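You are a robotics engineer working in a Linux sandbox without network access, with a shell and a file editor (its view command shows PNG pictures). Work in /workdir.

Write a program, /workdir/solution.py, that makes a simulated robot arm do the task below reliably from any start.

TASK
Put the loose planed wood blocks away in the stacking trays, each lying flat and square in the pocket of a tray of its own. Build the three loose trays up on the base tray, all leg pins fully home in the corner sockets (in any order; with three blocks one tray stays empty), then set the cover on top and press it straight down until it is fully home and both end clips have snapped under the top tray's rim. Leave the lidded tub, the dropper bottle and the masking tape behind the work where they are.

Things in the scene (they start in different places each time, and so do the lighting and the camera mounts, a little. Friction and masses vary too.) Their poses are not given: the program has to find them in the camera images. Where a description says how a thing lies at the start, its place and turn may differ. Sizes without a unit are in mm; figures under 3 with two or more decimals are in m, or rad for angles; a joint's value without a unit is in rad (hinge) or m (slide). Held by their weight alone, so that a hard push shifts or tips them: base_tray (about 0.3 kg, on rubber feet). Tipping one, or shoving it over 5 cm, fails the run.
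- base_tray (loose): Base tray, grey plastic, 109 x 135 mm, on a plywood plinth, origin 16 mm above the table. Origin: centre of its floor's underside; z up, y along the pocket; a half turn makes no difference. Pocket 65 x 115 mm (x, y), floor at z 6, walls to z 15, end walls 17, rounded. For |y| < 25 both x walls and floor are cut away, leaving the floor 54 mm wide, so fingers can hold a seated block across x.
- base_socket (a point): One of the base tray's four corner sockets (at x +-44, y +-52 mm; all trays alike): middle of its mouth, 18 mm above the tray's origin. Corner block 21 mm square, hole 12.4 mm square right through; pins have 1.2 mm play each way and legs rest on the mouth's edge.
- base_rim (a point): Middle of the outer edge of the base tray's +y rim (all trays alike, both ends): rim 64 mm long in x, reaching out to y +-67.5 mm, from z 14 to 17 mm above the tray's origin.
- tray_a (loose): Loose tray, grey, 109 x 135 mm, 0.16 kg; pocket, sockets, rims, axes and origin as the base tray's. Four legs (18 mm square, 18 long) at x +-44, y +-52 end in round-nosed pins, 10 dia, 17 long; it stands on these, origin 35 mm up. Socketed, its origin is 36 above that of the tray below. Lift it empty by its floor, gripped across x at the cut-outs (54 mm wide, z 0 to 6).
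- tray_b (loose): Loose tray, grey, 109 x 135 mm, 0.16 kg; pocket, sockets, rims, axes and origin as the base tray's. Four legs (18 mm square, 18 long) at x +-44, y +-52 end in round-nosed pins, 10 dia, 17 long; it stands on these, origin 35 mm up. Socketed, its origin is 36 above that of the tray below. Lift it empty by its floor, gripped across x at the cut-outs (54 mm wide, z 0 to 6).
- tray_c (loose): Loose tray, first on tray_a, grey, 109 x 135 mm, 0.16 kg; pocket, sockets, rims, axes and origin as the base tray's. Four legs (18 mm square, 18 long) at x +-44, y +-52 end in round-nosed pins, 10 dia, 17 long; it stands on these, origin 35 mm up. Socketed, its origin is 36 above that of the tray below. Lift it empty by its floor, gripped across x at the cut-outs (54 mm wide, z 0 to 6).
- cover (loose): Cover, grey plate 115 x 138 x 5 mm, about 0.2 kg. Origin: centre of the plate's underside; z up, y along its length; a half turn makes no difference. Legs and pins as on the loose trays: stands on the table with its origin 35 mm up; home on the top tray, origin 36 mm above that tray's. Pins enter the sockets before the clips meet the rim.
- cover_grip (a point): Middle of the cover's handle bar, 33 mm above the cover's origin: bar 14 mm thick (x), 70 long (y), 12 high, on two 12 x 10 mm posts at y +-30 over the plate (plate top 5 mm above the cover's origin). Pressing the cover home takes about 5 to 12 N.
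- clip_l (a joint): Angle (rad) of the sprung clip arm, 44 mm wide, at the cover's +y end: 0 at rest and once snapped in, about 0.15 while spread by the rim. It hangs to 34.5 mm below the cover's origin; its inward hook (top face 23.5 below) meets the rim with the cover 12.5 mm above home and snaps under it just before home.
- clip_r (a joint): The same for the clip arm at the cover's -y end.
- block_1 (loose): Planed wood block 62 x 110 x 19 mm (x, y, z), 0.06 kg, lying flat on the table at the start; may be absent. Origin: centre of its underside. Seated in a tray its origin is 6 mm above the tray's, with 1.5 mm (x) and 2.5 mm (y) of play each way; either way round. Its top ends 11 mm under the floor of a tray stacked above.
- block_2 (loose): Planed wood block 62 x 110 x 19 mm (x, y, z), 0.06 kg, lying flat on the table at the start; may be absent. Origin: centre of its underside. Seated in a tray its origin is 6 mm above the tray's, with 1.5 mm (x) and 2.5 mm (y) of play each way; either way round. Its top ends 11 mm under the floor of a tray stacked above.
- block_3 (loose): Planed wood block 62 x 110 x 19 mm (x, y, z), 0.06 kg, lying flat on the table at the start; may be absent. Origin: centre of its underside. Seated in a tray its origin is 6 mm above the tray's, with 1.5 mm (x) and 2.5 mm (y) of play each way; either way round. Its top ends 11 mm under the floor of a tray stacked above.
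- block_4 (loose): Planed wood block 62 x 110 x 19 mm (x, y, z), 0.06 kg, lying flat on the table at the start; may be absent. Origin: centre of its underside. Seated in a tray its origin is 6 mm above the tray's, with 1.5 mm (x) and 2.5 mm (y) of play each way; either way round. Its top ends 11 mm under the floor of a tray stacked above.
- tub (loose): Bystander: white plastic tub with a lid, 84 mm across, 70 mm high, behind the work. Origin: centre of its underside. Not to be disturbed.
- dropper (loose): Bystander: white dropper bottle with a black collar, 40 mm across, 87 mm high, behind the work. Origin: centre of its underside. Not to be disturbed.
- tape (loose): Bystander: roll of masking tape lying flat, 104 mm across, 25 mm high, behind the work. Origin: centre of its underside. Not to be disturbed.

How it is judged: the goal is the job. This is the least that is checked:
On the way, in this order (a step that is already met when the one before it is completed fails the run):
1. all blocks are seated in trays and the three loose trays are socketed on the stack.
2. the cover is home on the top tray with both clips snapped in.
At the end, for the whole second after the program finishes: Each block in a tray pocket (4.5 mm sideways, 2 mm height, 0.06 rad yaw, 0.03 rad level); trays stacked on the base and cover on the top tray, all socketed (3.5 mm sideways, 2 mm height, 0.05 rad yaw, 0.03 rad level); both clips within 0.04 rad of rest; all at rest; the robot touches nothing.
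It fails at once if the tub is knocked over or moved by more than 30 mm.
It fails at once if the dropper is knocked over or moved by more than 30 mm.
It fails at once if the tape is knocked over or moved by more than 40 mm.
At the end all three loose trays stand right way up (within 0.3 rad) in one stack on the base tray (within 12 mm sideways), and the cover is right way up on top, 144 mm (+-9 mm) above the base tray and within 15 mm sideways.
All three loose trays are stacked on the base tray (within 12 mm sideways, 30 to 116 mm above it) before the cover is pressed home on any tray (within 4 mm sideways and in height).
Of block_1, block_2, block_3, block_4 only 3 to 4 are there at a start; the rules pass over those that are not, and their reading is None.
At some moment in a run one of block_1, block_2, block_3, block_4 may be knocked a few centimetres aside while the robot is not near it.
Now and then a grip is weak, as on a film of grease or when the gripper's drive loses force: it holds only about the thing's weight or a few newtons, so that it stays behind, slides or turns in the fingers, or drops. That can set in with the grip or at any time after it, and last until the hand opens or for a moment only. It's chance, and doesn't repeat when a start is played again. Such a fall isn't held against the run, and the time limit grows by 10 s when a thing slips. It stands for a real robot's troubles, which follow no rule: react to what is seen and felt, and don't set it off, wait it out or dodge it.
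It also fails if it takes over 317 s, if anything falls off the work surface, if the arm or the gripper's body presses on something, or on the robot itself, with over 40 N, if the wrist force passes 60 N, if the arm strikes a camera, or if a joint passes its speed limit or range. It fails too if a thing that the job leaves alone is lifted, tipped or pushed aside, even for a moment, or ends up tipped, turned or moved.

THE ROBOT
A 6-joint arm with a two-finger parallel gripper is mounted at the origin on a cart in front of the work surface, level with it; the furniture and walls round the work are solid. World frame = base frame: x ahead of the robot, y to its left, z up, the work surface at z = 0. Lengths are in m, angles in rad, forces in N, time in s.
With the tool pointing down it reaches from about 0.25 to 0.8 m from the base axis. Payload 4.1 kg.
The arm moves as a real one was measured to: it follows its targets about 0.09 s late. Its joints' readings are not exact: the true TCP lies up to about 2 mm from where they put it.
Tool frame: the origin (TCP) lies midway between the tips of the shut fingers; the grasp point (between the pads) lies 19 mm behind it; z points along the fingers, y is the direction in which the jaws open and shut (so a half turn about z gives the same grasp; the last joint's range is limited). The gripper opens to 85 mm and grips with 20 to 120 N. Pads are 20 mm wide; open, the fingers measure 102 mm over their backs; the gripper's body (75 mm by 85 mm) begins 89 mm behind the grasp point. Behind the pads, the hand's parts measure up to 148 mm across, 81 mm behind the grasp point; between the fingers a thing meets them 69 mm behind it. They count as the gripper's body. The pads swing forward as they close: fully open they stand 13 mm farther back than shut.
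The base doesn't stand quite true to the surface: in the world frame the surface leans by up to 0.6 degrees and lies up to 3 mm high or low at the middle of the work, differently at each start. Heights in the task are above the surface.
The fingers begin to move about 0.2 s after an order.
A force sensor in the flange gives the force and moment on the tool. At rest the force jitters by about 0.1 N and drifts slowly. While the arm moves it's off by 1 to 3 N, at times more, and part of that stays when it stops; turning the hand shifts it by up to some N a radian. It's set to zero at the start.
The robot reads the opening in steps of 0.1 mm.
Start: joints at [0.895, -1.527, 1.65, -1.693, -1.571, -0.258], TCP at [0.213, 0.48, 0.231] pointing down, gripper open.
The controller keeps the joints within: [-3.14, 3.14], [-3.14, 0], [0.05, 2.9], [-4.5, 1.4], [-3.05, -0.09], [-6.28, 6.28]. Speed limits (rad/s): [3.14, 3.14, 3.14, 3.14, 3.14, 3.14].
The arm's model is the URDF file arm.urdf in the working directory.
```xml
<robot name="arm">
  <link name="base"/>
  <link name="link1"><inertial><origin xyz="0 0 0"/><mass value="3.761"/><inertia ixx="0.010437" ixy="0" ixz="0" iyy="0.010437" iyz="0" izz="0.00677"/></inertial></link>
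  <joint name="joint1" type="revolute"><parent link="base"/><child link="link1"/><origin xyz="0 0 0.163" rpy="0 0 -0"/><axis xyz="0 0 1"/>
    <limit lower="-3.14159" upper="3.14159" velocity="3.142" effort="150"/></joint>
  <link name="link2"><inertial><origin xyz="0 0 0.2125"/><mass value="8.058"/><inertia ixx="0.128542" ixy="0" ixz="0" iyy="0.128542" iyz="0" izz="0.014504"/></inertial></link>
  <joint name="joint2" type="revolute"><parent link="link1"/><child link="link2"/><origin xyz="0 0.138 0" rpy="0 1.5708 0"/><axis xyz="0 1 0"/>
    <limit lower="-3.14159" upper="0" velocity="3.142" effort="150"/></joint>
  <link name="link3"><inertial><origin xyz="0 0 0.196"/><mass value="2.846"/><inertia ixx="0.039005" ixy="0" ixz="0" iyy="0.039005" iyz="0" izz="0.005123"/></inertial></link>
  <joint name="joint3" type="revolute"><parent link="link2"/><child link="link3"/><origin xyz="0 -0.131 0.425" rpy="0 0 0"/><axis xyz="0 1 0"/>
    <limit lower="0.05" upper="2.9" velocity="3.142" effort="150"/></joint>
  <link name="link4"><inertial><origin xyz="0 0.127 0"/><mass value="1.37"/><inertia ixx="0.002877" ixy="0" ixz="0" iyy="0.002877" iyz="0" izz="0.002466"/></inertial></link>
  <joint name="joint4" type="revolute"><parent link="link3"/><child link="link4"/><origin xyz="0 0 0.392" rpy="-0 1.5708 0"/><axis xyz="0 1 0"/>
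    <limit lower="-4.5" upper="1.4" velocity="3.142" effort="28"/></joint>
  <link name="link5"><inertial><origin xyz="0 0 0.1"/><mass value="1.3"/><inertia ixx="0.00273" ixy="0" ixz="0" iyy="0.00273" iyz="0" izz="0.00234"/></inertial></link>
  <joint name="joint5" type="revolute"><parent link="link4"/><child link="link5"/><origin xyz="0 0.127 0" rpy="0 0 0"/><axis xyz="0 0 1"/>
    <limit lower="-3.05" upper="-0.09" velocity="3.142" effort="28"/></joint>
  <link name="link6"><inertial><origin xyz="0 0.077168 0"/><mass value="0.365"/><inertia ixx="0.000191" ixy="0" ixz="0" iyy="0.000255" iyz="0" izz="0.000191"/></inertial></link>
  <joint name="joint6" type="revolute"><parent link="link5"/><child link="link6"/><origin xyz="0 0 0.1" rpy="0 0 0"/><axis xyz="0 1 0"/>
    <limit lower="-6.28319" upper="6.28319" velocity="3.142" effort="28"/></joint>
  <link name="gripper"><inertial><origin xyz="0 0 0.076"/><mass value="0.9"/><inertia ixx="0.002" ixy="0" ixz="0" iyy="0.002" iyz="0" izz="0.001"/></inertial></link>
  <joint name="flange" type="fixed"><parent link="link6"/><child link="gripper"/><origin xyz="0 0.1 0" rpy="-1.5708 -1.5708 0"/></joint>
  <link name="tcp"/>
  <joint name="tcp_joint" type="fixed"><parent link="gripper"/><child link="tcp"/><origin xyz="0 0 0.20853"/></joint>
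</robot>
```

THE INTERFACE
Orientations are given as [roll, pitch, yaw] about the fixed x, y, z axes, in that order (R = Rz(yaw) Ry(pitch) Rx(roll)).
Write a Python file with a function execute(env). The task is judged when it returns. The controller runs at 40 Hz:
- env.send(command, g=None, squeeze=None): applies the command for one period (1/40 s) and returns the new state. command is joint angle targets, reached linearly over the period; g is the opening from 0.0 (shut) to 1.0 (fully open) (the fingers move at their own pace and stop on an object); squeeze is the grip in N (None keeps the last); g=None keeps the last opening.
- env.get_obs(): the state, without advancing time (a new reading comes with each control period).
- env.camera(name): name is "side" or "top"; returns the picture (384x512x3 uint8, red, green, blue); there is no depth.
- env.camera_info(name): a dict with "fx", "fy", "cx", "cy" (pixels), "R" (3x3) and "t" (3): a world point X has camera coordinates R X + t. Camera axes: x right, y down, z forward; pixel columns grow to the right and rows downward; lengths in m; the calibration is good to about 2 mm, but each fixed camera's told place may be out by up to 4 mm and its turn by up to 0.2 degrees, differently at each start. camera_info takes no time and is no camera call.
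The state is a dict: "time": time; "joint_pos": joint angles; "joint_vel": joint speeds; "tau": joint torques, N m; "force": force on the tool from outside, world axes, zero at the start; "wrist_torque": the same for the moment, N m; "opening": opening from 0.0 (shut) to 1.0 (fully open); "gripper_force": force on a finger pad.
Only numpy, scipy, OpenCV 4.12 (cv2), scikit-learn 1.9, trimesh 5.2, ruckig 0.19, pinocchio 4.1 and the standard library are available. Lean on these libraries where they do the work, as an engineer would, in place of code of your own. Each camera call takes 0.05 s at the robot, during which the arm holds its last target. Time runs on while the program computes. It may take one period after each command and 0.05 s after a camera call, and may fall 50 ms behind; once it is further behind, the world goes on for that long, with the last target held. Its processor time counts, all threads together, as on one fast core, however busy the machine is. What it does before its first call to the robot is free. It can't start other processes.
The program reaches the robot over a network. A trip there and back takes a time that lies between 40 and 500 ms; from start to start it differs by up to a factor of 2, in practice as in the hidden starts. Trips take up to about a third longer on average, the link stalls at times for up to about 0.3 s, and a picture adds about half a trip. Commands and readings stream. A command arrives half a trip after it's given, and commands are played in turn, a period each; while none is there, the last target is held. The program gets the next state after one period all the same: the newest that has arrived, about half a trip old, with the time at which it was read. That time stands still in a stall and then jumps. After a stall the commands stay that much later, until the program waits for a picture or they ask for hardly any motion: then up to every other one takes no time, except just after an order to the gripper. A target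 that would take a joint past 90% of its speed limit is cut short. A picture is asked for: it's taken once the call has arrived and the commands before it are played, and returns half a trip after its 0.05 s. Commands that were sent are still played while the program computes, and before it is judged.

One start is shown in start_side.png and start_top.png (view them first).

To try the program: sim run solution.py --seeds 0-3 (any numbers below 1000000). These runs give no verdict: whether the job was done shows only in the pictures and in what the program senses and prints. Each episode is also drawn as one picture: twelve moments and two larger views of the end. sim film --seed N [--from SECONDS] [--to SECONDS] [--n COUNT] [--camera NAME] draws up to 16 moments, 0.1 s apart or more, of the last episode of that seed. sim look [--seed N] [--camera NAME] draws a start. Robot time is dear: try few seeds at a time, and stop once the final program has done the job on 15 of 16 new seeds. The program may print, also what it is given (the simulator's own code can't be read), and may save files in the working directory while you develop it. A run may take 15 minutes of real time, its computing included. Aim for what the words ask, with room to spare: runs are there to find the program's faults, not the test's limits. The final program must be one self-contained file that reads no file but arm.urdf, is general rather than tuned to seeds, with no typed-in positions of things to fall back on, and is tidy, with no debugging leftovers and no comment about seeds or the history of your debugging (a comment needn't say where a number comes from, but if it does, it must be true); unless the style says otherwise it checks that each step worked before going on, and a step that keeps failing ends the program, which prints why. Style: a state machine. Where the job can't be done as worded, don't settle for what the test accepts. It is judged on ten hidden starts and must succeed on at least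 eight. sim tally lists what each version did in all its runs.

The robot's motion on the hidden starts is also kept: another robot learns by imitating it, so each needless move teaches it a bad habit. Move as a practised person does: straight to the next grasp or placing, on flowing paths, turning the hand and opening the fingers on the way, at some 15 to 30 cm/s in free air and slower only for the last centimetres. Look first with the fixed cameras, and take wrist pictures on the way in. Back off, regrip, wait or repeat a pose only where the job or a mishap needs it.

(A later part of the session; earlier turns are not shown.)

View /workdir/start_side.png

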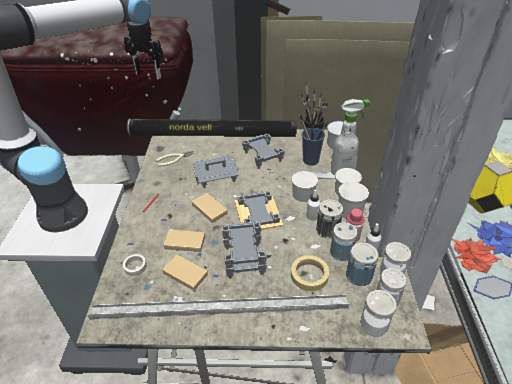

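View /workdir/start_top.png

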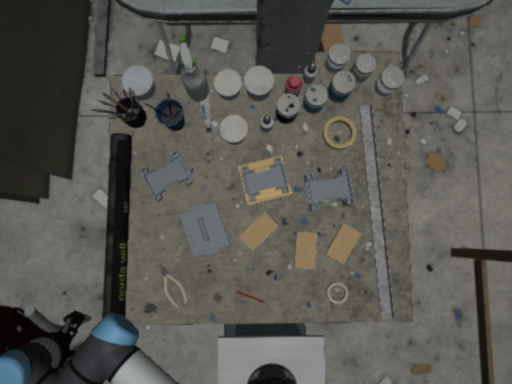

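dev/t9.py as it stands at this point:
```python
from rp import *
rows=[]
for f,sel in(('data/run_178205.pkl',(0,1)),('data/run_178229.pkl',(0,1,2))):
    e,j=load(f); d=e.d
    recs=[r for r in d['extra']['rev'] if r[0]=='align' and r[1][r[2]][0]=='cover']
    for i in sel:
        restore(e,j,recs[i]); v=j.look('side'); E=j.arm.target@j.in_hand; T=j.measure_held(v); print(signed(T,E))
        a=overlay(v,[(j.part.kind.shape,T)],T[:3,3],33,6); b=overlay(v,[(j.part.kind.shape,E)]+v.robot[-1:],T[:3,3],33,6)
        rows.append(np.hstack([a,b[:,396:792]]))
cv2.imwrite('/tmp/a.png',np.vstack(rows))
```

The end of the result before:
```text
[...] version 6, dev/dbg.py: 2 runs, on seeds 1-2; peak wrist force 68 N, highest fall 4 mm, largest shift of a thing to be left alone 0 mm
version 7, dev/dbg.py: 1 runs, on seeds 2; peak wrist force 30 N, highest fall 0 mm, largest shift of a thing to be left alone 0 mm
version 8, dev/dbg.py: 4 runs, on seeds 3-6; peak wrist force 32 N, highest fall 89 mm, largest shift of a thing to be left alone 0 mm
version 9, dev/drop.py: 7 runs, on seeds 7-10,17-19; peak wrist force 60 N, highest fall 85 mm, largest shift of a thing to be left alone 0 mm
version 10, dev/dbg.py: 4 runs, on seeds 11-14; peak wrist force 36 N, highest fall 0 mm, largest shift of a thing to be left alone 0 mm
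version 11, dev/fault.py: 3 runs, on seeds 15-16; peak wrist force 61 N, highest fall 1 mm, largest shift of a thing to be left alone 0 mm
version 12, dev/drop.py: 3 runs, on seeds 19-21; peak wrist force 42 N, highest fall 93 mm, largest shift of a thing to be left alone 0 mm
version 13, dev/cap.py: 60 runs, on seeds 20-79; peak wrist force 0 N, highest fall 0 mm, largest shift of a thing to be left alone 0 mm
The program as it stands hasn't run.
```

```bash
cd /workdir && sed -n 355,456p solution.py
```

```bash
cd /workdir && sed -n 760,1120p solution.py
```

```bash
cd /workdir && sed -n 1120,1470p solution.py
```

```bash
cd /workdir && cat dev/t6.py | head -30; cat > dev/t20.py <<'E'
exec(open('dev/t6.py').read().split('op=S.Resp')[0])
d=pickle.load(open('data/cx_101334346.pkl','rb'))
im=d['top'][0]; cam=Camera('top',d['top'][1])
wood,grey=colour_cues(cam,im)
print(im.shape)
cv2.imwrite('/tmp/a.png',cv2.resize(np.vstack([np.hstack([im[...,::-1],d['side'][0][...,::-1]]),np.hstack([np.dstack([np.uint8(255*a)]*3) for a in (wood,grey)])]),None,fx=1.5,fy=1.5))
E
OMP_NUM_THREADS=1 python dev/t20.py
```

```text
        used = ((cv2.dilate(canvas.pixels(own, blur), np.ones((3, 3))) > .05)
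                & (canvas.pixels(shade > 3 * ROBOT, blur) < .1)
                & ~(canvas.camera.unsure[canvas.crop] & (canvas.pixels(shade == 0, blur) > .05)))
        if used.sum() < 30:
            self.cost = self.gain = 0.
            return np.zeros((6, 6)), np.zeros(6)
        image, plate = image[used], plate[used]

        shown = [i for i in np.flatnonzero(np.bincount(shade.ravel())) if 0 < i <= 3 * ROBOT]
        cover = np.stack([canvas.pixels(shade == i, blur)[used] for i in shown], -1)
        target = image - plate * (1 - cover.sum(1, keepdims=True))
        palette = np.zeros((SHADES, 3), np.float32)
        palette[shown], weight = self._fit_colours(cover, target, shown)
        residual = target - cover @ palette[shown]

        def paint(shades):
            return np.where((shades == 0)[..., None], self.fine_plate, palette[shades])

        without = image - canvas.pixels(paint(self.scene[1]), blur)[used]
        cost, cost_without = (np.log1p((r ** 2).mean(1) / COLOUR_SCALE ** 2).sum()
                              for r in (residual, without))
        self.cost, self.gain = cost, cost_without - cost
        J = self._jacobian(T, paint(shade), depth, shade, own, used, blur)
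        weighted = J.T * np.repeat(weight, 3) / PIXEL_NOISE ** 2
        return weighted @ J, weighted @ residual.ravel()

    @staticmethod
    def _fit_colours(cover, target, shown):
        """Robust colour of each shade, with side faces drawn towards SIDE_SHADE times the top."""
        tie = .01 * np.eye(len(shown))
        for j, i in enumerate(shown):
            top = i + -i % 3
            if top != i and top in shown:
                tie[j, [j, shown.index(top)]] = 1, -SIDE_SHADE
        weight = np.ones(len(cover))
        for _ in range(2):
            weighted = cover.T * weight
            colours = np.linalg.solve(weighted @ cover + tie.T @ tie, weighted @ target)
            weight = 1 / (1 + ((target - cover @ colours) ** 2).mean(1) / COLOUR_SCALE ** 2)
        return colours, weight

    def _jacobian(self, T, painted, depth, shade, own, used, blur):
        """Change of the used pixels with a twist: only edges in front on the group move."""
        canvas, camera = self.canvas, self.canvas.camera
        z = (canvas.pixels(depth * own, blur + 1) / (canvas.pixels(own, blur + 1) + 1e-9))[used]
        z = np.where(z > .1, z, np.linalg.norm(T[:3, 3] - camera.centre))[:, None]
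        rows, columns = np.nonzero(used)
        rays = ((np.c_[columns, rows] + canvas.low - camera.c) / camera.f) @ camera.R[:2]
        rays += camera.R[2]
        lever = camera.centre + rays * z - T[:3, 3]
        J = 0
        for axis, (a, b) in enumerate([(np.s_[:, :-1], np.s_[:, 1:]), (np.s_[:-1], np.s_[1:])]):
            edge = np.where(depth[a] < depth[b], own[a], own[b]) & (shade[a] != shade[b])
            jump = (painted[b] - painted[a]) * edge[..., None]
            slope = np.zeros_like(painted)
            slope[a] += jump
            slope[b] += jump
            slope = canvas.pixels(slope, blur)[used] * canvas.fine / 2
            flow = camera.R[axis] - np.outer(rays @ camera.R[axis], camera.R[2])
            flow *= camera.f[axis] / z
            J = J - slope[..., None] * np.hstack([flow, np.cross(lever, flow)])[:, None]
        return J.reshape(-1, 6)


def model_error(camera, T):
    """Covariance that no number of pixels averages out; it is largest along the line of sight."""
    sight = np.r_[T[:3, 3] - camera.centre, 0, 0, 0]
    floor = np.diag(np.square([.2 * MM] * 3 + [.015, .015, .005]))
    return floor + np.outer(.02 * sight, .02 * sight)


COARSE = (2., 1.5, 1., .5)
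FINE = (.8, 0., 0.)


def fit(matches, expected, covariance, softenings, start=None):
    """Gauss-Newton fit of a pose to the pictures, given a Gaussian prior."""
    T, prior = expected if start is None else start, np.linalg.inv(covariance)
    for soften in softenings:
        H, g = prior.copy(), -prior @ offset(T, expected)
        for match in matches:
            seen_H, seen_g = match.compare(T, soften)
            doubt = np.linalg.inv(np.eye(6) + seen_H @ model_error(match.canvas.camera, T))
            H, g = H + doubt @ seen_H, g + doubt @ seen_g
        T = nudged(T, np.linalg.solve(H, g))
    return T


def sliding(T, distance, turn):
    """Prior for a part that keeps its height and level."""
    return spread(T, [distance, distance, 1e-5, 1e-5, 1e-5, turn])


def agree(matches, least):
    """Whether the pictures bear the fitted pose out."""
    return sum(m.gain for m in matches) > least * sum(m.cost for m in matches)


@dataclass
class Trial:
    """One of several rival fits."""
    T: np.ndarray
```

```text
                near(found.T, part.T, SEAT_TOLERANCE)
                or near(found.T, self.standing(kind, found.T), SEAT_TOLERANCE)
                and self._isolated(part, found.T, views[-1].camera))
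        if believed:
            if not near(found.T, part.T, SEAT_TOLERANCE):
                part.fallen = not near(found.T, self.standing(kind, found.T), SEAT_TOLERANCE / 2)
            part.T = found.T
        return believed

    def follow_blocks(self, view):
        """Update the blocks on the table; return those that have moved and those that are lost."""
        before = {p: p.T for p in self.exposed() if p.kind is BLOCK and p in self.loose()}
        missing = self.check([view], before)
        lost = [block for block in missing if not self.find(block, [view], missing, False)]
        return [p for p, T in before.items() if not near(p.T, T, SEAT_TOLERANCE)], lost

    # Room to move

    def nearest(self, points, but):
        """The least gap between the points and any part, and that part."""
        return min(((part.gap(points), part) for part in self.parts if part not in but),
                   key=lambda pair: pair[0])

    def in_work_area(self, points):
        """Whether the points are over the space that the parts and their grips had at the start."""
        return (self.work_area.find_simplex(points[:, :2]) >= 0).all()

    def height_over_table(self, points):
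        return (points[:, 2] - self.plane[0] - points[:, :2] @ self.plane[1:]).min()

    def skyline(self, xy, radius, but):
        """Height of the tallest part within the radius of each of the places."""
        height = np.zeros(len(xy))
        for part in self.parts:
            if part not in but:
                local = (xy - part.T[:2, 3]) @ pose(yaw=yaw_of(part.T))[:2, :2]
                beside = np.linalg.norm(np.maximum(np.abs(local) - part.kind.half_size, 0), axis=1)
                height = np.maximum(height, (beside < radius) * part.outline[:, 2].max())
        return height


# ------------------------------------------------------------------------------------ arm

SPEED, ACCELERATION, JERK = .27, .9, 7.
CLIMB_SPEED = .2
ARCH_CROWN = 22 * MM    # extra height that lets a path round its corners
TURN_PER_METRE = 6.     # rad of turning that take as long as a metre of travel
BUMP_FORCE = 18.


def progress(distance, speed=SPEED):
    """Share of a jerk-limited move that is done after each control period."""
    if distance < 1e-5:
        return np.ones(1)
    move, trajectory = ruckig.InputParameter(1), ruckig.Trajectory(1)
    move.current_position, move.target_position = [0.], [distance]
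    move.max_velocity, move.max_acceleration, move.max_jerk = [speed], [ACCELERATION], [JERK]
    ruckig.Ruckig(1).calculate(move, trajectory)
    times = np.linspace(0, trajectory.duration, int(trajectory.duration / DT) + 2)[1:]
    return np.array([trajectory.at_time(t)[0][0] for t in times]) / distance


def extent(twist):
    return max(np.linalg.norm(twist[:3]), np.linalg.norm(twist[3:]) / TURN_PER_METRE)


def straight(start, goal):
    twist = offset(goal, start)
    return [nudged(start, share * twist) for share in progress(extent(twist))]


def arch(start, goal, lowest):
    """Poses of a rise, a crossing and a descent that overlap as far as there is room.

    lowest(xy, stray) is the least TCP height at places that are `stray` from the nearer end.
    """
    twist = offset(goal, start) * [1, 1, 0, 1, 1, 1]
    across = progress(extent(twist))
    sweep = np.linalg.norm(twist[:2]) + .09 * np.linalg.norm(twist[3:])
    stray = np.minimum(across, 1 - across) * sweep
    floor = np.where(stray > 2 * MM, lowest(start[:2, 3] + np.outer(across, twist[:2]), stray), -1)
    apex = max(start[2, 3], goal[2, 3], floor.max() + min(ARCH_CROWN, sweep / 5))
    rise, fall = apex - start[2, 3], apex - goal[2, 3]
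    up, down = rise * progress(rise, CLIMB_SPEED), fall * progress(fall, CLIMB_SPEED)

    def at(profile, steps):
        return np.r_[0, profile][np.clip(steps + 1, 0, len(profile))]

    steps = np.arange(len(across))
    cross_at = next(k for k in itertools.count()
                    if (start[2, 3] + at(up, steps + k) > floor - 1e-6).all())
    fall_at = next(k for k in itertools.count(len(across) - len(down))
                   if (start[2, 3] + at(up, steps + cross_at) - at(down, steps - k)
                       > floor - 1e-6).all()) + cross_at
    fall_at = max(fall_at, 0)
    steps = np.arange(max(len(up), cross_at + len(across), fall_at + len(down)))
    return [raised(nudged(start, share * twist), height) for share, height in
            zip(at(across, steps - cross_at), at(up, steps) - at(down, steps - fall_at))]


class Arm:
    """Cartesian motion of the TCP in the cameras' frame."""

    def __init__(self, env):
        self.env = env
        self.model = pin.buildModelFromUrdf('arm.urdf')
        self.data = self.model.createData()
        self.tcp = self.model.getFrameId('tcp')
        self.state = env.get_obs()
        self.q = self.last_q = np.array(self.state['joint_pos'])
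        self.bias = np.zeros(3)     # where the cameras see the TCP, less where the joints put it
        self.opening = self.ordered = FULL_OPENING
        self.squeeze = None

    def _frame(self, q, frame):
        pin.framesForwardKinematics(self.model, self.data, q)
        return pose(*self.bias) @ self.data.oMf[frame].homogeneous

    @property
    def target(self):
        return self._frame(self.q, self.tcp)

    @property
    def measured(self):
        return self._frame(np.array(self.state['joint_pos']), self.tcp)

    @property
    def gap(self):
        return self.state['opening'] * FULL_OPENING

    def bodies(self):
        links = [(shape, self._frame(self.q, self.model.getFrameId(name)))
                 for name, shape in LINK_SHAPES.items()]
        return links + [(hand_shape(self.gap), self.target)]

    def easier(self, T, other=None):
        """T or the other (its half turn), whichever the wrist reaches sooner, within its range."""
        def cost(option):
            turn = offset(option, self.target)[5]
            return abs(turn) + 10 * (abs(self.q[5] - turn) > 4.6)
        return min(T, T @ pose(yaw=np.pi) if other is None else other, key=cost)

    def _send(self, q):
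        self.last_q, self.q = self.q, q
        order, self.ordered = self.opening != self.ordered, self.opening
        self.state = self.env.send(q, g=self.opening / FULL_OPENING if order else None,
                                   squeeze=self.squeeze if order else None)

    def step(self, T):
        q = self.q
        for _ in range(3):
            J = pin.computeFrameJacobian(self.model, self.data, q, self.tcp,
                                         pin.LOCAL_WORLD_ALIGNED)
            q = q + np.linalg.solve(J, offset(T, self._frame(q, self.tcp)))
        if np.abs(q - self.q).max() > 2.8 * DT:
            raise Failure('the path leaves the reach of the arm')
        self._send(q)

    def hold(self, seconds):
        for _ in range(round(seconds / DT)):
            self._send(self.q)

    def follow(self, path, opening=None, alarm=lambda: False):
        """Run along the poses, setting the fingers half way; False after a bump or an alarm."""
        limit = max(BUMP_FORCE, np.linalg.norm(self.state['force']) + BUMP_FORCE / 2)
        for i, T in enumerate(path):
            if opening is not None and i >= len(path) // 2:
                self.opening = opening
            self.step(T)
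            if np.linalg.norm(self.state['force']) > limit:
                self._relieve()
                return False
            if alarm():
                pace = self.q - self.last_q
                for share in np.linspace(1, 0, 10)[1:]:
                    self._send(self.q + share * pace)
                return False
        return True

    def move(self, goal):
        return self.follow(straight(self.target, goal))

    def rise(self, height):
        return self.move(raised(self.target, height))

    def _relieve(self):
        """Return to where the arm was when it met resistance."""
        for T in straight(self.target, self.measured):
            self.step(T)
        self.hold(.25)

    def lower(self, goal, free, force_limit, lead, past=np.inf, extra=0.):
        """Go down to the goal, or `extra` beyond, until something pushes back.

        The readings come late and contacts are stiff, so after the first `free` of the way the
        command stays within `lead` of the measured pose, until that has gone `past` the last
        place of possible contact. Returns how far short of the goal it was resisted, or None.
        """
        start, rest_force = self.target, self.state['force'][2]
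        twist, down = offset(goal, start), np.r_[-goal[:3, 2] * np.sign(goal[2, 2]), 0, 0, 0]
        length = twist @ down
        aside = twist - length * down
        depth = speed = 0.
        recent = deque([-np.inf], maxlen=round(1.5 / DT))
        for k in itertools.count():
            reached = offset(self.measured, start) @ down
            recent.append(reached)
            if self.state['force'][2] - rest_force > force_limit or reached - recent[0] < .2 * MM:
                break
            if depth > length + extra - .2 * MM:
                return None
            allowed = np.inf if reached > past else reached + lead
            wish = max((free - depth) / .28, (allowed - depth) / .1)
            speed = np.clip(min(wish, (length + extra - depth) / .1), 0, speed + .25 * DT)
            depth += speed * DT
            share = .5 - .5 * np.cos(np.pi * min((k + 1) * DT / .4, 1))
            self.step(nudged(start, share * aside + depth * down))
        self._relieve()
        return length - reached


class BiasFilter:
    """Kalman filter for the arm's bias in plan, from where carried parts are seen to be."""

    def __init__(self):
        self.covariance = (3 * MM) ** 2 * np.eye(2)

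    @staticmethod
    def _effect(held, picked):
        """The fingers centre a part across, but along it the bias at the pick is carried over."""
        return np.eye(2) - np.outer(held[:2, 1], picked[:2, 1])

    def scatter(self, held, picked):
        """Covariance of the place of a part that was picked at one pose and is held at another."""
        effect = self._effect(held, picked)
        return effect @ self.covariance @ effect.T + MM ** 2 * np.eye(2)

    def learn(self, held, picked, error):
        """The change of bias that follows from seeing the part off by this error."""
        effect = self._effect(held, picked)
        gain = self.covariance @ effect.T @ np.linalg.inv(self.scatter(held, picked))
        self.covariance += (.4 * MM) ** 2 * np.eye(2) - gain @ effect @ self.covariance
        return gain @ error


# ---------------------------------------------------------------------------- state machine

HOVER_GAP = 14 * MM         # between a carried part and the tray below while it is measured
LOOK_HEIGHT = 35 * MM       # above a block's grasp while its place is confirmed
HAND_RADIUS = 65 * MM
SAFE_GAP = 5 * MM           # room beside the fingers that allows a brisk approach
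PLAYS = 22 * MM, 16 * MM, 10 * MM   # how much wider than a part the fingers may open
MAX_SHIFT = 8 * MM          # off-centre grip with which the fingers still fit the cut-outs
GRIP_SAG = .6 * MM          # a part hangs this much lower once it is lifted
UNKNOWN_HANG = 45 * MM      # how much lower a part may hang after an unmeasured slip
MIN_PITCH = .07             # least turn of a part in the fingers that a picture shows reliably
PRESS_FORCE = 22.           # well above what the clips take
MAX_MISHAPS = 5
TIME_LIMIT = 305.


class State(Enum):
    SURVEY = auto()
    CHOOSE = auto()
    APPROACH = auto()
    GRIP = auto()
    CARRY = auto()
    ALIGN = auto()
    INSERT = auto()
    PRESS = auto()
    RELEASE = auto()
    SET_DOWN = auto()
    REVIEW = auto()
    INSPECT = auto()
    PUSH = auto()
    DONE = auto()


@dataclass
class Grasp:
    part: Part
    T: np.ndarray       # the TCP in the part's frame
    opening: float
    gap: float          # room between the hand and the nearest obstacle
    obstacle: Part


class Job:
    """Each state is a method that does one step, checks it and returns the next state."""

    def __init__(self, env):
        self.env, self.arm = env, Arm(env)
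        self.cameras = {name: Camera(name, env.camera_info(name)) for name in ('top', 'side')}
        self.out_of_view = self.arm.target
        self.bias = BiasFilter()
        self.dropped = False
        self.lesson = None          # what the held part says about the bias, if it then fits
        self.troubled = False       # whether there has been a mishap with this grip
        self.scene = self.grasp = self.last_view = None
        self.to_stack = True        # False while a part is only being moved out of the way
        self.in_hand = None         # pose of the held part in the TCP frame
        self.slack = 0.             # how much lower than that it may hang
        self.as_gripped = self.grip_gap = self.picked_at = None
        self.jams = self.mishaps = self.most_stacked = 0

    def run(self):
        state = State.SURVEY
        while state is not State.DONE:
            if self.arm.state['time'] > TIME_LIMIT:
                raise Failure('time has run out')
            state = getattr(self, state.name.lower())()

    # Helpers

    @property
    def part(self):
        return self.grasp.part

    def mishap(self, what, then):
        print(f"{self.arm.state['time']:.1f} s: {what}")
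        self.mishaps, self.troubled = self.mishaps + 1, True
        if self.mishaps > MAX_MISHAPS:
            raise Failure(f'this step keeps failing, last because {what}')
        return then

    def look(self, name):
        image = self.env.camera(name)
        self.arm.state = self.env.get_obs()
        if name == 'side':
            image = cv2.GaussianBlur(image, (0, 0), .6)     # takes out its sharpening halo
        self.last_view = View(self.cameras[name], image, self.arm.bodies())
        return self.last_view

    def lost_grip(self):
        self.dropped |= abs(self.arm.gap - self.grip_gap) > 5 * MM
        return self.dropped

    def hand_for(self, T):
        """The TCP pose that puts the held part at T."""
        return T @ np.linalg.inv(self.in_hand)

    def travel(self, goal, opening=None):
        """Arch over whatever lies between here and the goal, watching a held part."""
        start, held = self.arm.target, self.in_hand is not None
        radius, hang = HAND_RADIUS, 0.
        if held:
            outline = apply(self.in_hand, corners(self.part.kind.shape))
            radius = np.linalg.norm(outline[:, :2], axis=1).max() + 10 * MM
            hang = max(outline[:, 2].max(), 0) + self.slack

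        def lowest(xy, stray):
            parts = self.scene.skyline(xy, radius, [self.part] if held else []) + CRUISE_MARGIN
            return np.maximum(parts, CRUISE_HEIGHT * np.minimum(stray / .04, 1)) + hang

        return self.arm.follow(arch(start, goal, lowest), opening,
                               lambda: held and self.lost_grip())

    def let_go(self, meanwhile=lambda: None):
        self.arm.opening = self.arm.opening or min(self.arm.gap + 20 * MM, FULL_OPENING)
        self.in_hand = None
        self.arm.hold(2 * DT)
```

```text
        self.arm.hold(2 * DT)
        meanwhile()
        self.arm.hold(.25)

    def grasp_options(self, part):
        """Ways to take the part, best first, each with the room it leaves."""
        kind, scene = part.kind, self.scene
        burden = scene.burden(part)
        shifts, lifts = [0, MAX_SHIFT, -MAX_SHIFT], [0, 4 * MM]
        if kind is BLOCK:
            shifts, lifts = shifts + [.022, -.022, .038, -.038], lifts + [8 * MM]
        for shift, lift, play in itertools.product(shifts, lifts, PLAYS):
            T = grip_pose(shift, kind.tips + lift - pad_retreat(kind.width))
            opening = kind.width + play
            if burden:
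                yield Grasp(part, T, opening, -np.inf, burden)
                return
            points = apply(part.T @ T, face_points(hand_shape(opening), 5))
            gripping = apply(part.T @ T, corners(hand_shape(kind.width)))
            if scene.height_over_table(np.vstack([points, gripping])) > 3 * MM:
                gap, obstacle = scene.nearest(points, [part])
                if not scene.in_work_area(points[points[:, 2] < points[:, 2].min() + 20 * MM]):
                    gap = min(gap, SAFE_GAP - play / 10)    # amid unknown clutter: narrow and slow
                yield Grasp(part, T, opening, gap, obstacle)

    def best_grasp(self, parts):
        """The first roomy, central grasp on any of the parts, or else the best one there is."""
        tried = []
        for part in parts:
            for grasp in self.grasp_options(part):
                if grasp.gap > SAFE_GAP and abs(grasp.T[1, 3]) <= MAX_SHIFT:
                    return grasp
                tried.append(grasp)
        if not tried:
            raise Failure(f'the {parts[0].kind.name} lies so that it cannot be gripped')
        return max(tried, key=lambda g: (g.gap > MM and abs(g.T[1, 3]) <= MAX_SHIFT,
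                                         min(g.gap, SAFE_GAP)))

    def measure_held(self, view):
        """Pose of the held part, or None if it cannot be made out.

        One camera cannot tell height from distance, so the height is taken from the arm, unless
        the part looks nearer than the arm's bias explains: then it has slid down in the grip.
        """
        expected = self.arm.target @ self.in_hand
        scatter = self.bias.scatter(expected, self.picked_at)
        lever = expected[:3, 3] - (self.arm.target @ pose(z=-15 * MM))[:3, 3]
        pitching = np.r_[np.cross(expected[:3, 0], lever), expected[:3, 0]]
        sinking = np.r_[0, 0, -1, 0, 0, 0]
        in_plan = np.pad(scatter, (0, 4))
        firm = in_plan + spread(expected, [0, 0, .1 * MM, .002, .004, .006])
        sunk = firm + np.outer(.02 * sinking, .02 * sinking)
        turned = sunk + np.outer(.3 * pitching, .3 * pitching)

        def trial(prior, start, softenings):
            others = self.scene.bodies(but=[self.part])
            matches = [Match(view, [(self.part.kind.shape, start)], others)]
            return Trial(fit(matches, expected, prior, softenings, start), matches)

        def is_level(T):
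            return misfit(T, expected)[3] < MIN_PITCH

        best = trial(firm + 2 * in_plan, expected, COARSE + FINE)
        error, towards = offset(best.T, expected)[:2], (view.camera.centre - expected[:3, 3])[:2]
        if (agree(best.matches, CLEAR_GAIN)
                and error @ towards < 3 * np.sqrt(towards @ scatter @ towards)
                and is_level(fit(best.matches, expected, turned, FINE, best.T))):
            self.lesson = expected, self.picked_at, error
            return best.T
        best = max((trial(turned, nudged(expected, sink * sinking + pitch * pitching), 2 * COARSE)
                    for sink in (0, 10 * MM) for pitch in (0, .25, -.25, .6, -.6)),
                   key=lambda rival: rival.gain)
        best = trial(turned, best.T, FINE)
        if is_level(best.T):
            best = trial(sunk, best.T, FINE)
        return best.T if agree(best.matches, FIRM_GAIN) else None

    # States

    def survey(self):
        """Find all parts with both cameras."""
        views = [self.look(name) for name in self.cameras]
        self.scene = Scene(views)
        self.cameras = {view.camera.name: view.camera for view in views}
        if self.scene.check(views, self.scene.exposed()):
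            return self.mishap('the cameras disagree on where the parts are', State.SURVEY)
        return State.CHOOSE

    def choose(self):
        """Decide from the scene which part to move next, and how to grip it."""
        scene = self.scene
        stack, loose, top = scene.stack(), scene.loose(), scene.top_tray()
        if len(stack) > self.most_stacked:
            self.most_stacked, self.mishaps = len(stack), 0
        if not loose:
            return State.INSPECT
        order = (BLOCK, TRAY, COVER) if stack[-1] is top else (TRAY, COVER)
        wanted = next((kind for kind in order if any(p.kind is kind for p in loose)), None)
        if wanted is None or stack[-1].kind is COVER:
            raise Failure('a part is left over with no place for it')
        rim = apply(top.T, top.kind.top_points)
        parts = ([part for part in loose if part.gap(rim) < 0]
                 or [part for part in loose if part.kind is wanted])
        # Keep to an unfinished part. Otherwise the nearest go first, while the stack is too low
        # to be in the hand's way.
        parts.sort(key=lambda part: (not self.grasp or part is not self.part,
                                     np.linalg.norm(part.T[:2, 3] - top.T[:2, 3])))
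        grasp = self.best_grasp(parts)
        if grasp.gap < MM and grasp.obstacle in loose:
            grasp = self.best_grasp([grasp.obstacle])
        if grasp.gap < MM:
            raise Failure(f'there is no room to grip the {grasp.part.kind.name}')
        self.grasp, self.jams = grasp, 0
        self.to_stack = grasp.part in parts and grasp.part.kind is wanted and (
            abs(grasp.T[1, 3]) <= MAX_SHIFT)
        if not self.to_stack:
            return self.mishap(f'the {self.part.kind.name} has to be moved first', State.APPROACH)
        return State.APPROACH

    def approach(self):
        """Bring the open fingers round the part; a block may have been knocked, so look first."""
        arm, scene, part = self.arm, self.scene, self.part
        goal = arm.easier(part.T @ self.grasp.T)
        above = goal @ pose(z=-LOOK_HEIGHT)
        careful = self.grasp.gap < SAFE_GAP or part.fallen
        if not self.travel(above if careful or part.kind is BLOCK else goal, self.grasp.opening):
            return self.mishap('the hand bumped into something', State.REVIEW)
        if part.kind is BLOCK:
            view = self.look('side')
            moved, lost = scene.follow_blocks(view)
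            if lost:
                return self.mishap('a block is not where it was', State.REVIEW)
            hand = apply(goal, face_points(hand_shape(self.grasp.opening), 5))
            if part in moved or any(block.gap(hand) < SAFE_GAP for block in moved):
                return self.mishap('a block has been knocked aside', State.CHOOSE)
            careful |= scene.visibility(view.camera, view.robot, part) <= MIN_VISIBLE
            goal = facing(part.T @ self.grasp.T, goal)
        if careful:
            arrived = arm.lower(goal, LOOK_HEIGHT - 20 * MM, 5., 2.5 * MM) is None
        else:
            arrived = arm.move(goal)
        return State.GRIP if arrived else self.mishap('the fingers met something', State.REVIEW)

    def grip(self):
        """Close the fingers, and use the time to check the stack."""
        arm, scene, part = self.arm, self.scene, self.part
        arm.opening, arm.squeeze = 0., part.kind.squeeze
        arm.hold(2 * DT)
        stack = scene.stack()
        if part.kind is not BLOCK:
            robot = arm.bodies()
            seen = {name: scene.visibility(c, robot, stack[-1]) for name, c in self.cameras.items()}
            self.look('side' if 1.5 * seen['side'] >= seen['top'] else 'top')
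        views = [self.last_view]
        uncovered = [p for p in scene.exposed() if p.kind is TRAY and p not in (part, *stack)]
        scene.check(views, uncovered + ([scene.top_tray()] if stack[-1].kind is BLOCK else []))
        missing = scene.check(views, stack[-1:]) or stack[len(scene.stack()):]
        if part.kind is not TRAY and not missing:
            self.last_view.camera.improve_plate(self.last_view.image,
                                                scene.bodies() + self.last_view.robot)
        gaps = []
        for _ in range(round(2.5 / DT)):
            arm.hold(DT)
            gaps.append((arm.state['time'], arm.gap))
            earlier = [gap for time, gap in gaps if time < gaps[-1][0] - .06]
            if earlier and earlier[-1] < min(arm.gap + .3 * MM, self.grasp.opening - 3 * MM):
                break
        if missing:
            return self.mishap(f'the stacked {missing[0].kind.name} is out of place', State.REVIEW)
        if not -5.5 * MM < arm.gap - part.kind.width < 2.5 * MM:
            return self.mishap(f'the fingers missed the {part.kind.name}', State.REVIEW)
        self.in_hand = np.linalg.inv(arm.measured) @ raised(part.T, -GRIP_SAG)
        self.grip_gap, self.picked_at, self.slack, self.dropped = arm.gap, part.T, 0., False
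        self.as_gripped, self.lesson, self.troubled = self.in_hand, None, part.fallen
        self._ease_out()
        return State.CARRY if self.to_stack else State.SET_DOWN

    def _ease_out(self):
        """Draw a part that has landed against another away from it, so that it lifts freely."""
        part = self.part
        gap, other = self.scene.nearest(apply(part.T, part.kind.top_points), [part])
        if gap < 2 * MM:
            away = part.T[:2, 3] - other.T[:2, 3]
            away *= (10 * MM - gap) / np.linalg.norm(away)
            self.arm.move(pose(*away, 3 * MM) @ self.arm.target)

    def carry(self):
        """Take the part to just above its seat."""
        kind = self.part.kind
        hover = self.scene.seat(kind, self.part.T) @ pose(z=kind.entry + HOVER_GAP)
        goal = self.arm.easier(self.hand_for(hover), self.hand_for(hover @ pose(yaw=np.pi)))
        if self.travel(goal):
            return State.ALIGN
        if self.lost_grip():
            return self.mishap(f'the {kind.name} slipped out of the fingers', State.REVIEW)
        self.slack = UNKNOWN_HANG
        return self.mishap(f'the {kind.name} bumped into something', State.SET_DOWN)

    def align(self):
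        """Measure how the part really hangs over its seat."""
        arm, kind = self.arm, self.part.kind
        arm.hold(.1)
        view = self.look('side')
        T = None if self.lost_grip() else self.measure_held(view)
        in_place = T is not None and misfit(T, arm.target @ self.as_gripped)[:3].max() < 8 * MM
        if self.lost_grip() or not in_place and arm.state['gripper_force'] < .1:
            return self.mishap(f'the {kind.name} slipped out of the fingers', State.REVIEW)
        if T is None:
            self.slack = UNKNOWN_HANG
            return self.mishap(f'the {kind.name} has shifted in the fingers', State.SET_DOWN)
        self.in_hand = np.linalg.inv(arm.target) @ T
        view.robot.append((np.c_[kind.shape[:, :6], np.full(len(kind.shape), ROBOT)], T))
        if misfit(self.in_hand, self.as_gripped)[3] > .25:
            return self.mishap(f'the {kind.name} has turned in the fingers', State.SET_DOWN)
        hover = self.scene.seat(kind, T) @ pose(z=kind.entry + HOVER_GAP)
        error = misfit(T, hover)
        if error[2] > 7 * MM or error[3] > MIN_PITCH / 2:
            arm.move(self.hand_for(hover))
            return self.mishap(f'the {kind.name} has slid in the fingers', State.ALIGN)
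        return State.PRESS if kind is COVER else State.INSERT

    def _over_seat(self):
        """The TCP pose that seats the held part, and the free way down before it meets the tray."""
        T = self.arm.target @ self.in_hand
        seat = self.scene.seat(self.part.kind, T)
        return self.hand_for(seat), T[2, 3] - seat[2, 3] - self.part.kind.entry

    def _jammed(self, short):
        """Lift a part that has caught on the tray clear, to measure it again or to regrip it."""
        arm, kind = self.arm, self.part.kind
        # If it caught early, it hangs lower than was thought, further along the line of sight.
        T = arm.target @ self.in_hand
        lower_by = max(short - kind.entry + MM, 0)
        T[:3, 3] = self.cameras['side'].slide(T[:3, 3], T[2, 3] - lower_by)
        self.in_hand = np.linalg.inv(arm.target) @ T
        arm.rise(HOVER_GAP + max(kind.entry - short, 0))
        self.jams += 1
        return self.mishap(f'the {kind.name} caught on the tray below',
                           State.ALIGN if self.jams < 2 else State.SET_DOWN)

    def insert(self):
        """Lower a block into the pocket, or a tray into the sockets."""
        goal, free = self._over_seat()
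        short = self.arm.lower(raised(goal, .5 * MM), free, 8., 4 * MM, past=free + 6 * MM)
        if short is None or short < self.part.kind.entry / 2:
            return State.RELEASE
        return self._jammed(short)

    def press(self):
        """Push the cover past its clips until it stands hard on the top tray."""
        goal, free = self._over_seat()
        short = self.arm.lower(goal, free, PRESS_FORCE, 3.5 * MM, extra=COVER.tips)
        # Once a clip may have caught, lifting would pull the tray along: let go and look instead.
        return State.RELEASE if short is None or short < CLIP_TRAVEL else self._jammed(short)

    def release(self):
        """Leave the part in its seat, and note any block that has been knocked meanwhile."""
        self.part.T = self.scene.seat(self.part.kind, self.arm.target @ self.in_hand)
        if self.lesson and not self.troubled:
            self.arm.bias[:2] += self.bias.learn(*self.lesson)
        self.let_go(meanwhile=lambda: self.scene.follow_blocks(self.last_view))
        return State.CHOOSE

    def set_down(self):
        """Put the held part where a part stood at the start, or back, to be gripped afresh."""
        arm, scene, part = self.arm, self.scene, self.part
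        hand = face_points(hand_shape(part.kind.width + PLAYS[0]), 5)
        points = np.vstack([face_points(part.kind.shape, 2),
                            apply(grip_pose(0, part.kind.tips), hand)])

        def room(T):
            return min(scene.nearest(apply(T, points), [part])[0], 10 * MM)

        spots = [scene.standing(part.kind, T) for T in scene.start_places] + [self.picked_at]
        if not self.to_stack:
            spots = [T for T in spots if np.linalg.norm((T - self.picked_at)[:2, 3]) > .02]
        spot = max(spots, key=lambda T: (room(T), -np.linalg.norm((T - arm.target)[:2, 3])))
        if room(spot) < -4 * MM:
            raise Failure(f'there is nowhere to put the {part.kind.name} down')
        spot = facing(spot, arm.target @ self.in_hand)
        if self.travel(self.hand_for(raised(spot, 25 * MM + self.slack))):
            arm.lower(self.hand_for(spot), 7 * MM, 3., 2.5 * MM)
        part.T, part.fallen = arm.target @ self.in_hand, False
        self.let_go()
        return State.REVIEW

    def _account_for_parts(self, views, anywhere):
        """Bring the scene up to date; return a part that cannot be found, if there is one."""
        scene = self.scene
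        missing = [] if self.part in scene.stack() else [self.part]
        missing += scene.check(views, [p for p in scene.exposed()[1:] if p not in missing], missing)
        scene.follow_stack(views, missing)
        while missing and scene.find(missing[0], views, missing, anywhere):
            missing.pop(0)
        if missing:
            return missing[0]
        scene.follow_stack(views, [])
        top = scene.stack()[-1]
        if scene.check(views, [top]) and (
                top is scene.base or not scene.find(top, views, [], anywhere)):
            return top
        return None

    def review(self):
        """After a mishap: let go, rise and find the parts, moving out of view if need be."""
        arm = self.arm
        self.let_go()
        clear = self.scene.skyline(arm.target[None, :2, 3], HAND_RADIUS, [])[0] + 20 * MM
        arm.rise(max(clear - arm.target[2, 3], 30 * MM))
        arm.opening = FULL_OPENING
        for anywhere in False, True:
            if anywhere:
                self.travel(arm.easier(self.out_of_view))
            arm.hold(.1)
            lost = self._account_for_parts([self.look(name) for name in self.cameras], anywhere)
            if not lost:
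                return State.CHOOSE
        return self.mishap(f'the {lost.kind.name} cannot be found', State.REVIEW)

    def inspect(self):
        """Lift the hand clear and confirm that the cover sits home."""
        arm, scene = self.arm, self.scene
        cover = scene.stack()[-1]
        arm.rise(max(cover.outline[:, 2].max() + 35 * MM - arm.target[2, 3], 0))
        home = scene.seat(COVER, cover.T)
        matches = [Match(self.look('side'), [cover.body], scene.bodies(but=[cover]))]
        cover.T = fit(matches, home, spread(home, [MM, MM, .01, .06, .02, .02]), COARSE + FINE,
                      start=cover.T)
        if not agree(matches, CLEAR_GAIN) or cover in scene.loose():
            return self.mishap('the cover is out of place', State.REVIEW)
        if cover.T[2, 3] > home[2, 3] + 3 * MM or misfit(cover.T, home)[3:5].max() > .04:
            return self.mishap('the cover is not home', State.PUSH)
        return State.DONE

    def push(self):
        """Press on the handle of a cover that is in its sockets, with the fingers shut."""
        arm = self.arm
        home = self.scene.seat(COVER, self.part.T)
        goal = arm.easier(home @ grip_pose(0, HANDLE_TOP))
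        self.travel(raised(goal, CLIP_TRAVEL + HOVER_GAP), opening=0.)
        arm.hold(.5)
        arm.lower(goal, HOVER_GAP - 4 * MM, PRESS_FORCE, 3.5 * MM, extra=6 * MM)
        return State.INSPECT


def execute(env):
    try:
        Job(env).run()
        print('Done: the blocks are packed, the trays stacked and the cover is home.')
    except Failure as failure:
        print(f'Stopped: {failure}.')
```

```text
import sys,pickle,time,glob; sys.path.insert(0,'.')
from solution import *
import solution as S
np.set_printoptions(precision=2,suppress=True,linewidth=200)
class Env:
    def __init__(s,d): s.d=d
    def get_obs(s): return dict(joint_pos=np.array([0.895, -1.527, 1.65, -1.693, -1.571, -0.258]),time=0,opening=1,force=np.zeros(3))
    def camera_info(s,n): return s.d[n+'_info']
    def camera(s,n): return s.d[n][0]
op=S.Response.peaks
def pk(s,*a):
    r=op(s,*a); MM_.append('['+' '.join('%.2f'%x[0] for x in r)+']'); return r
S.Response.peaks=pk
oa=S.agree; MM_=[]
def ag(ms): MM_.append('%.1f'%(sum(m.gain for m in ms)/sum(m.cost for m in ms))); return oa(ms)
S.agree=ag
ol=S.linear_sum_assignment
def ls(a,maximize):
    r,c=ol(a,maximize); m=True; a=np.array(a); best=a[r,c].sum(); alt=[]
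    for i,j in zip(r,c):
        b=a.copy(); b[i,j]=-99; r2,c2=ol(b,m); alt.append(best-b[r2,c2].sum())
    MM_.append('margin %.1f'%min(alt)); return r,c
S.linear_sum_assignment=ls
for f in sorted(glob.glob('data/c*.pkl')):
    j=Job(Env(pickle.load(open(f,'rb')))); t=time.time(); MM_.clear()
    st=j.survey(); t1=time.time(); j.choose()
    print(f,st.name,'%.2f %.2f'%(t1-t,time.time()-t1),' '.join(MM_),'gaps',[round(max(j.best_grasp([p]).gap,-1)*1e3) for p in j.scene.loose()[:-1]])
Traceback (most recent call last):
  File "/workdir/dev/t20.py", line 3, in <module>
    im=d['top'][0]; cam=Camera('top',d['top'][1])
                                     ~~~~~~~~^^^
IndexError: list index out of range
```

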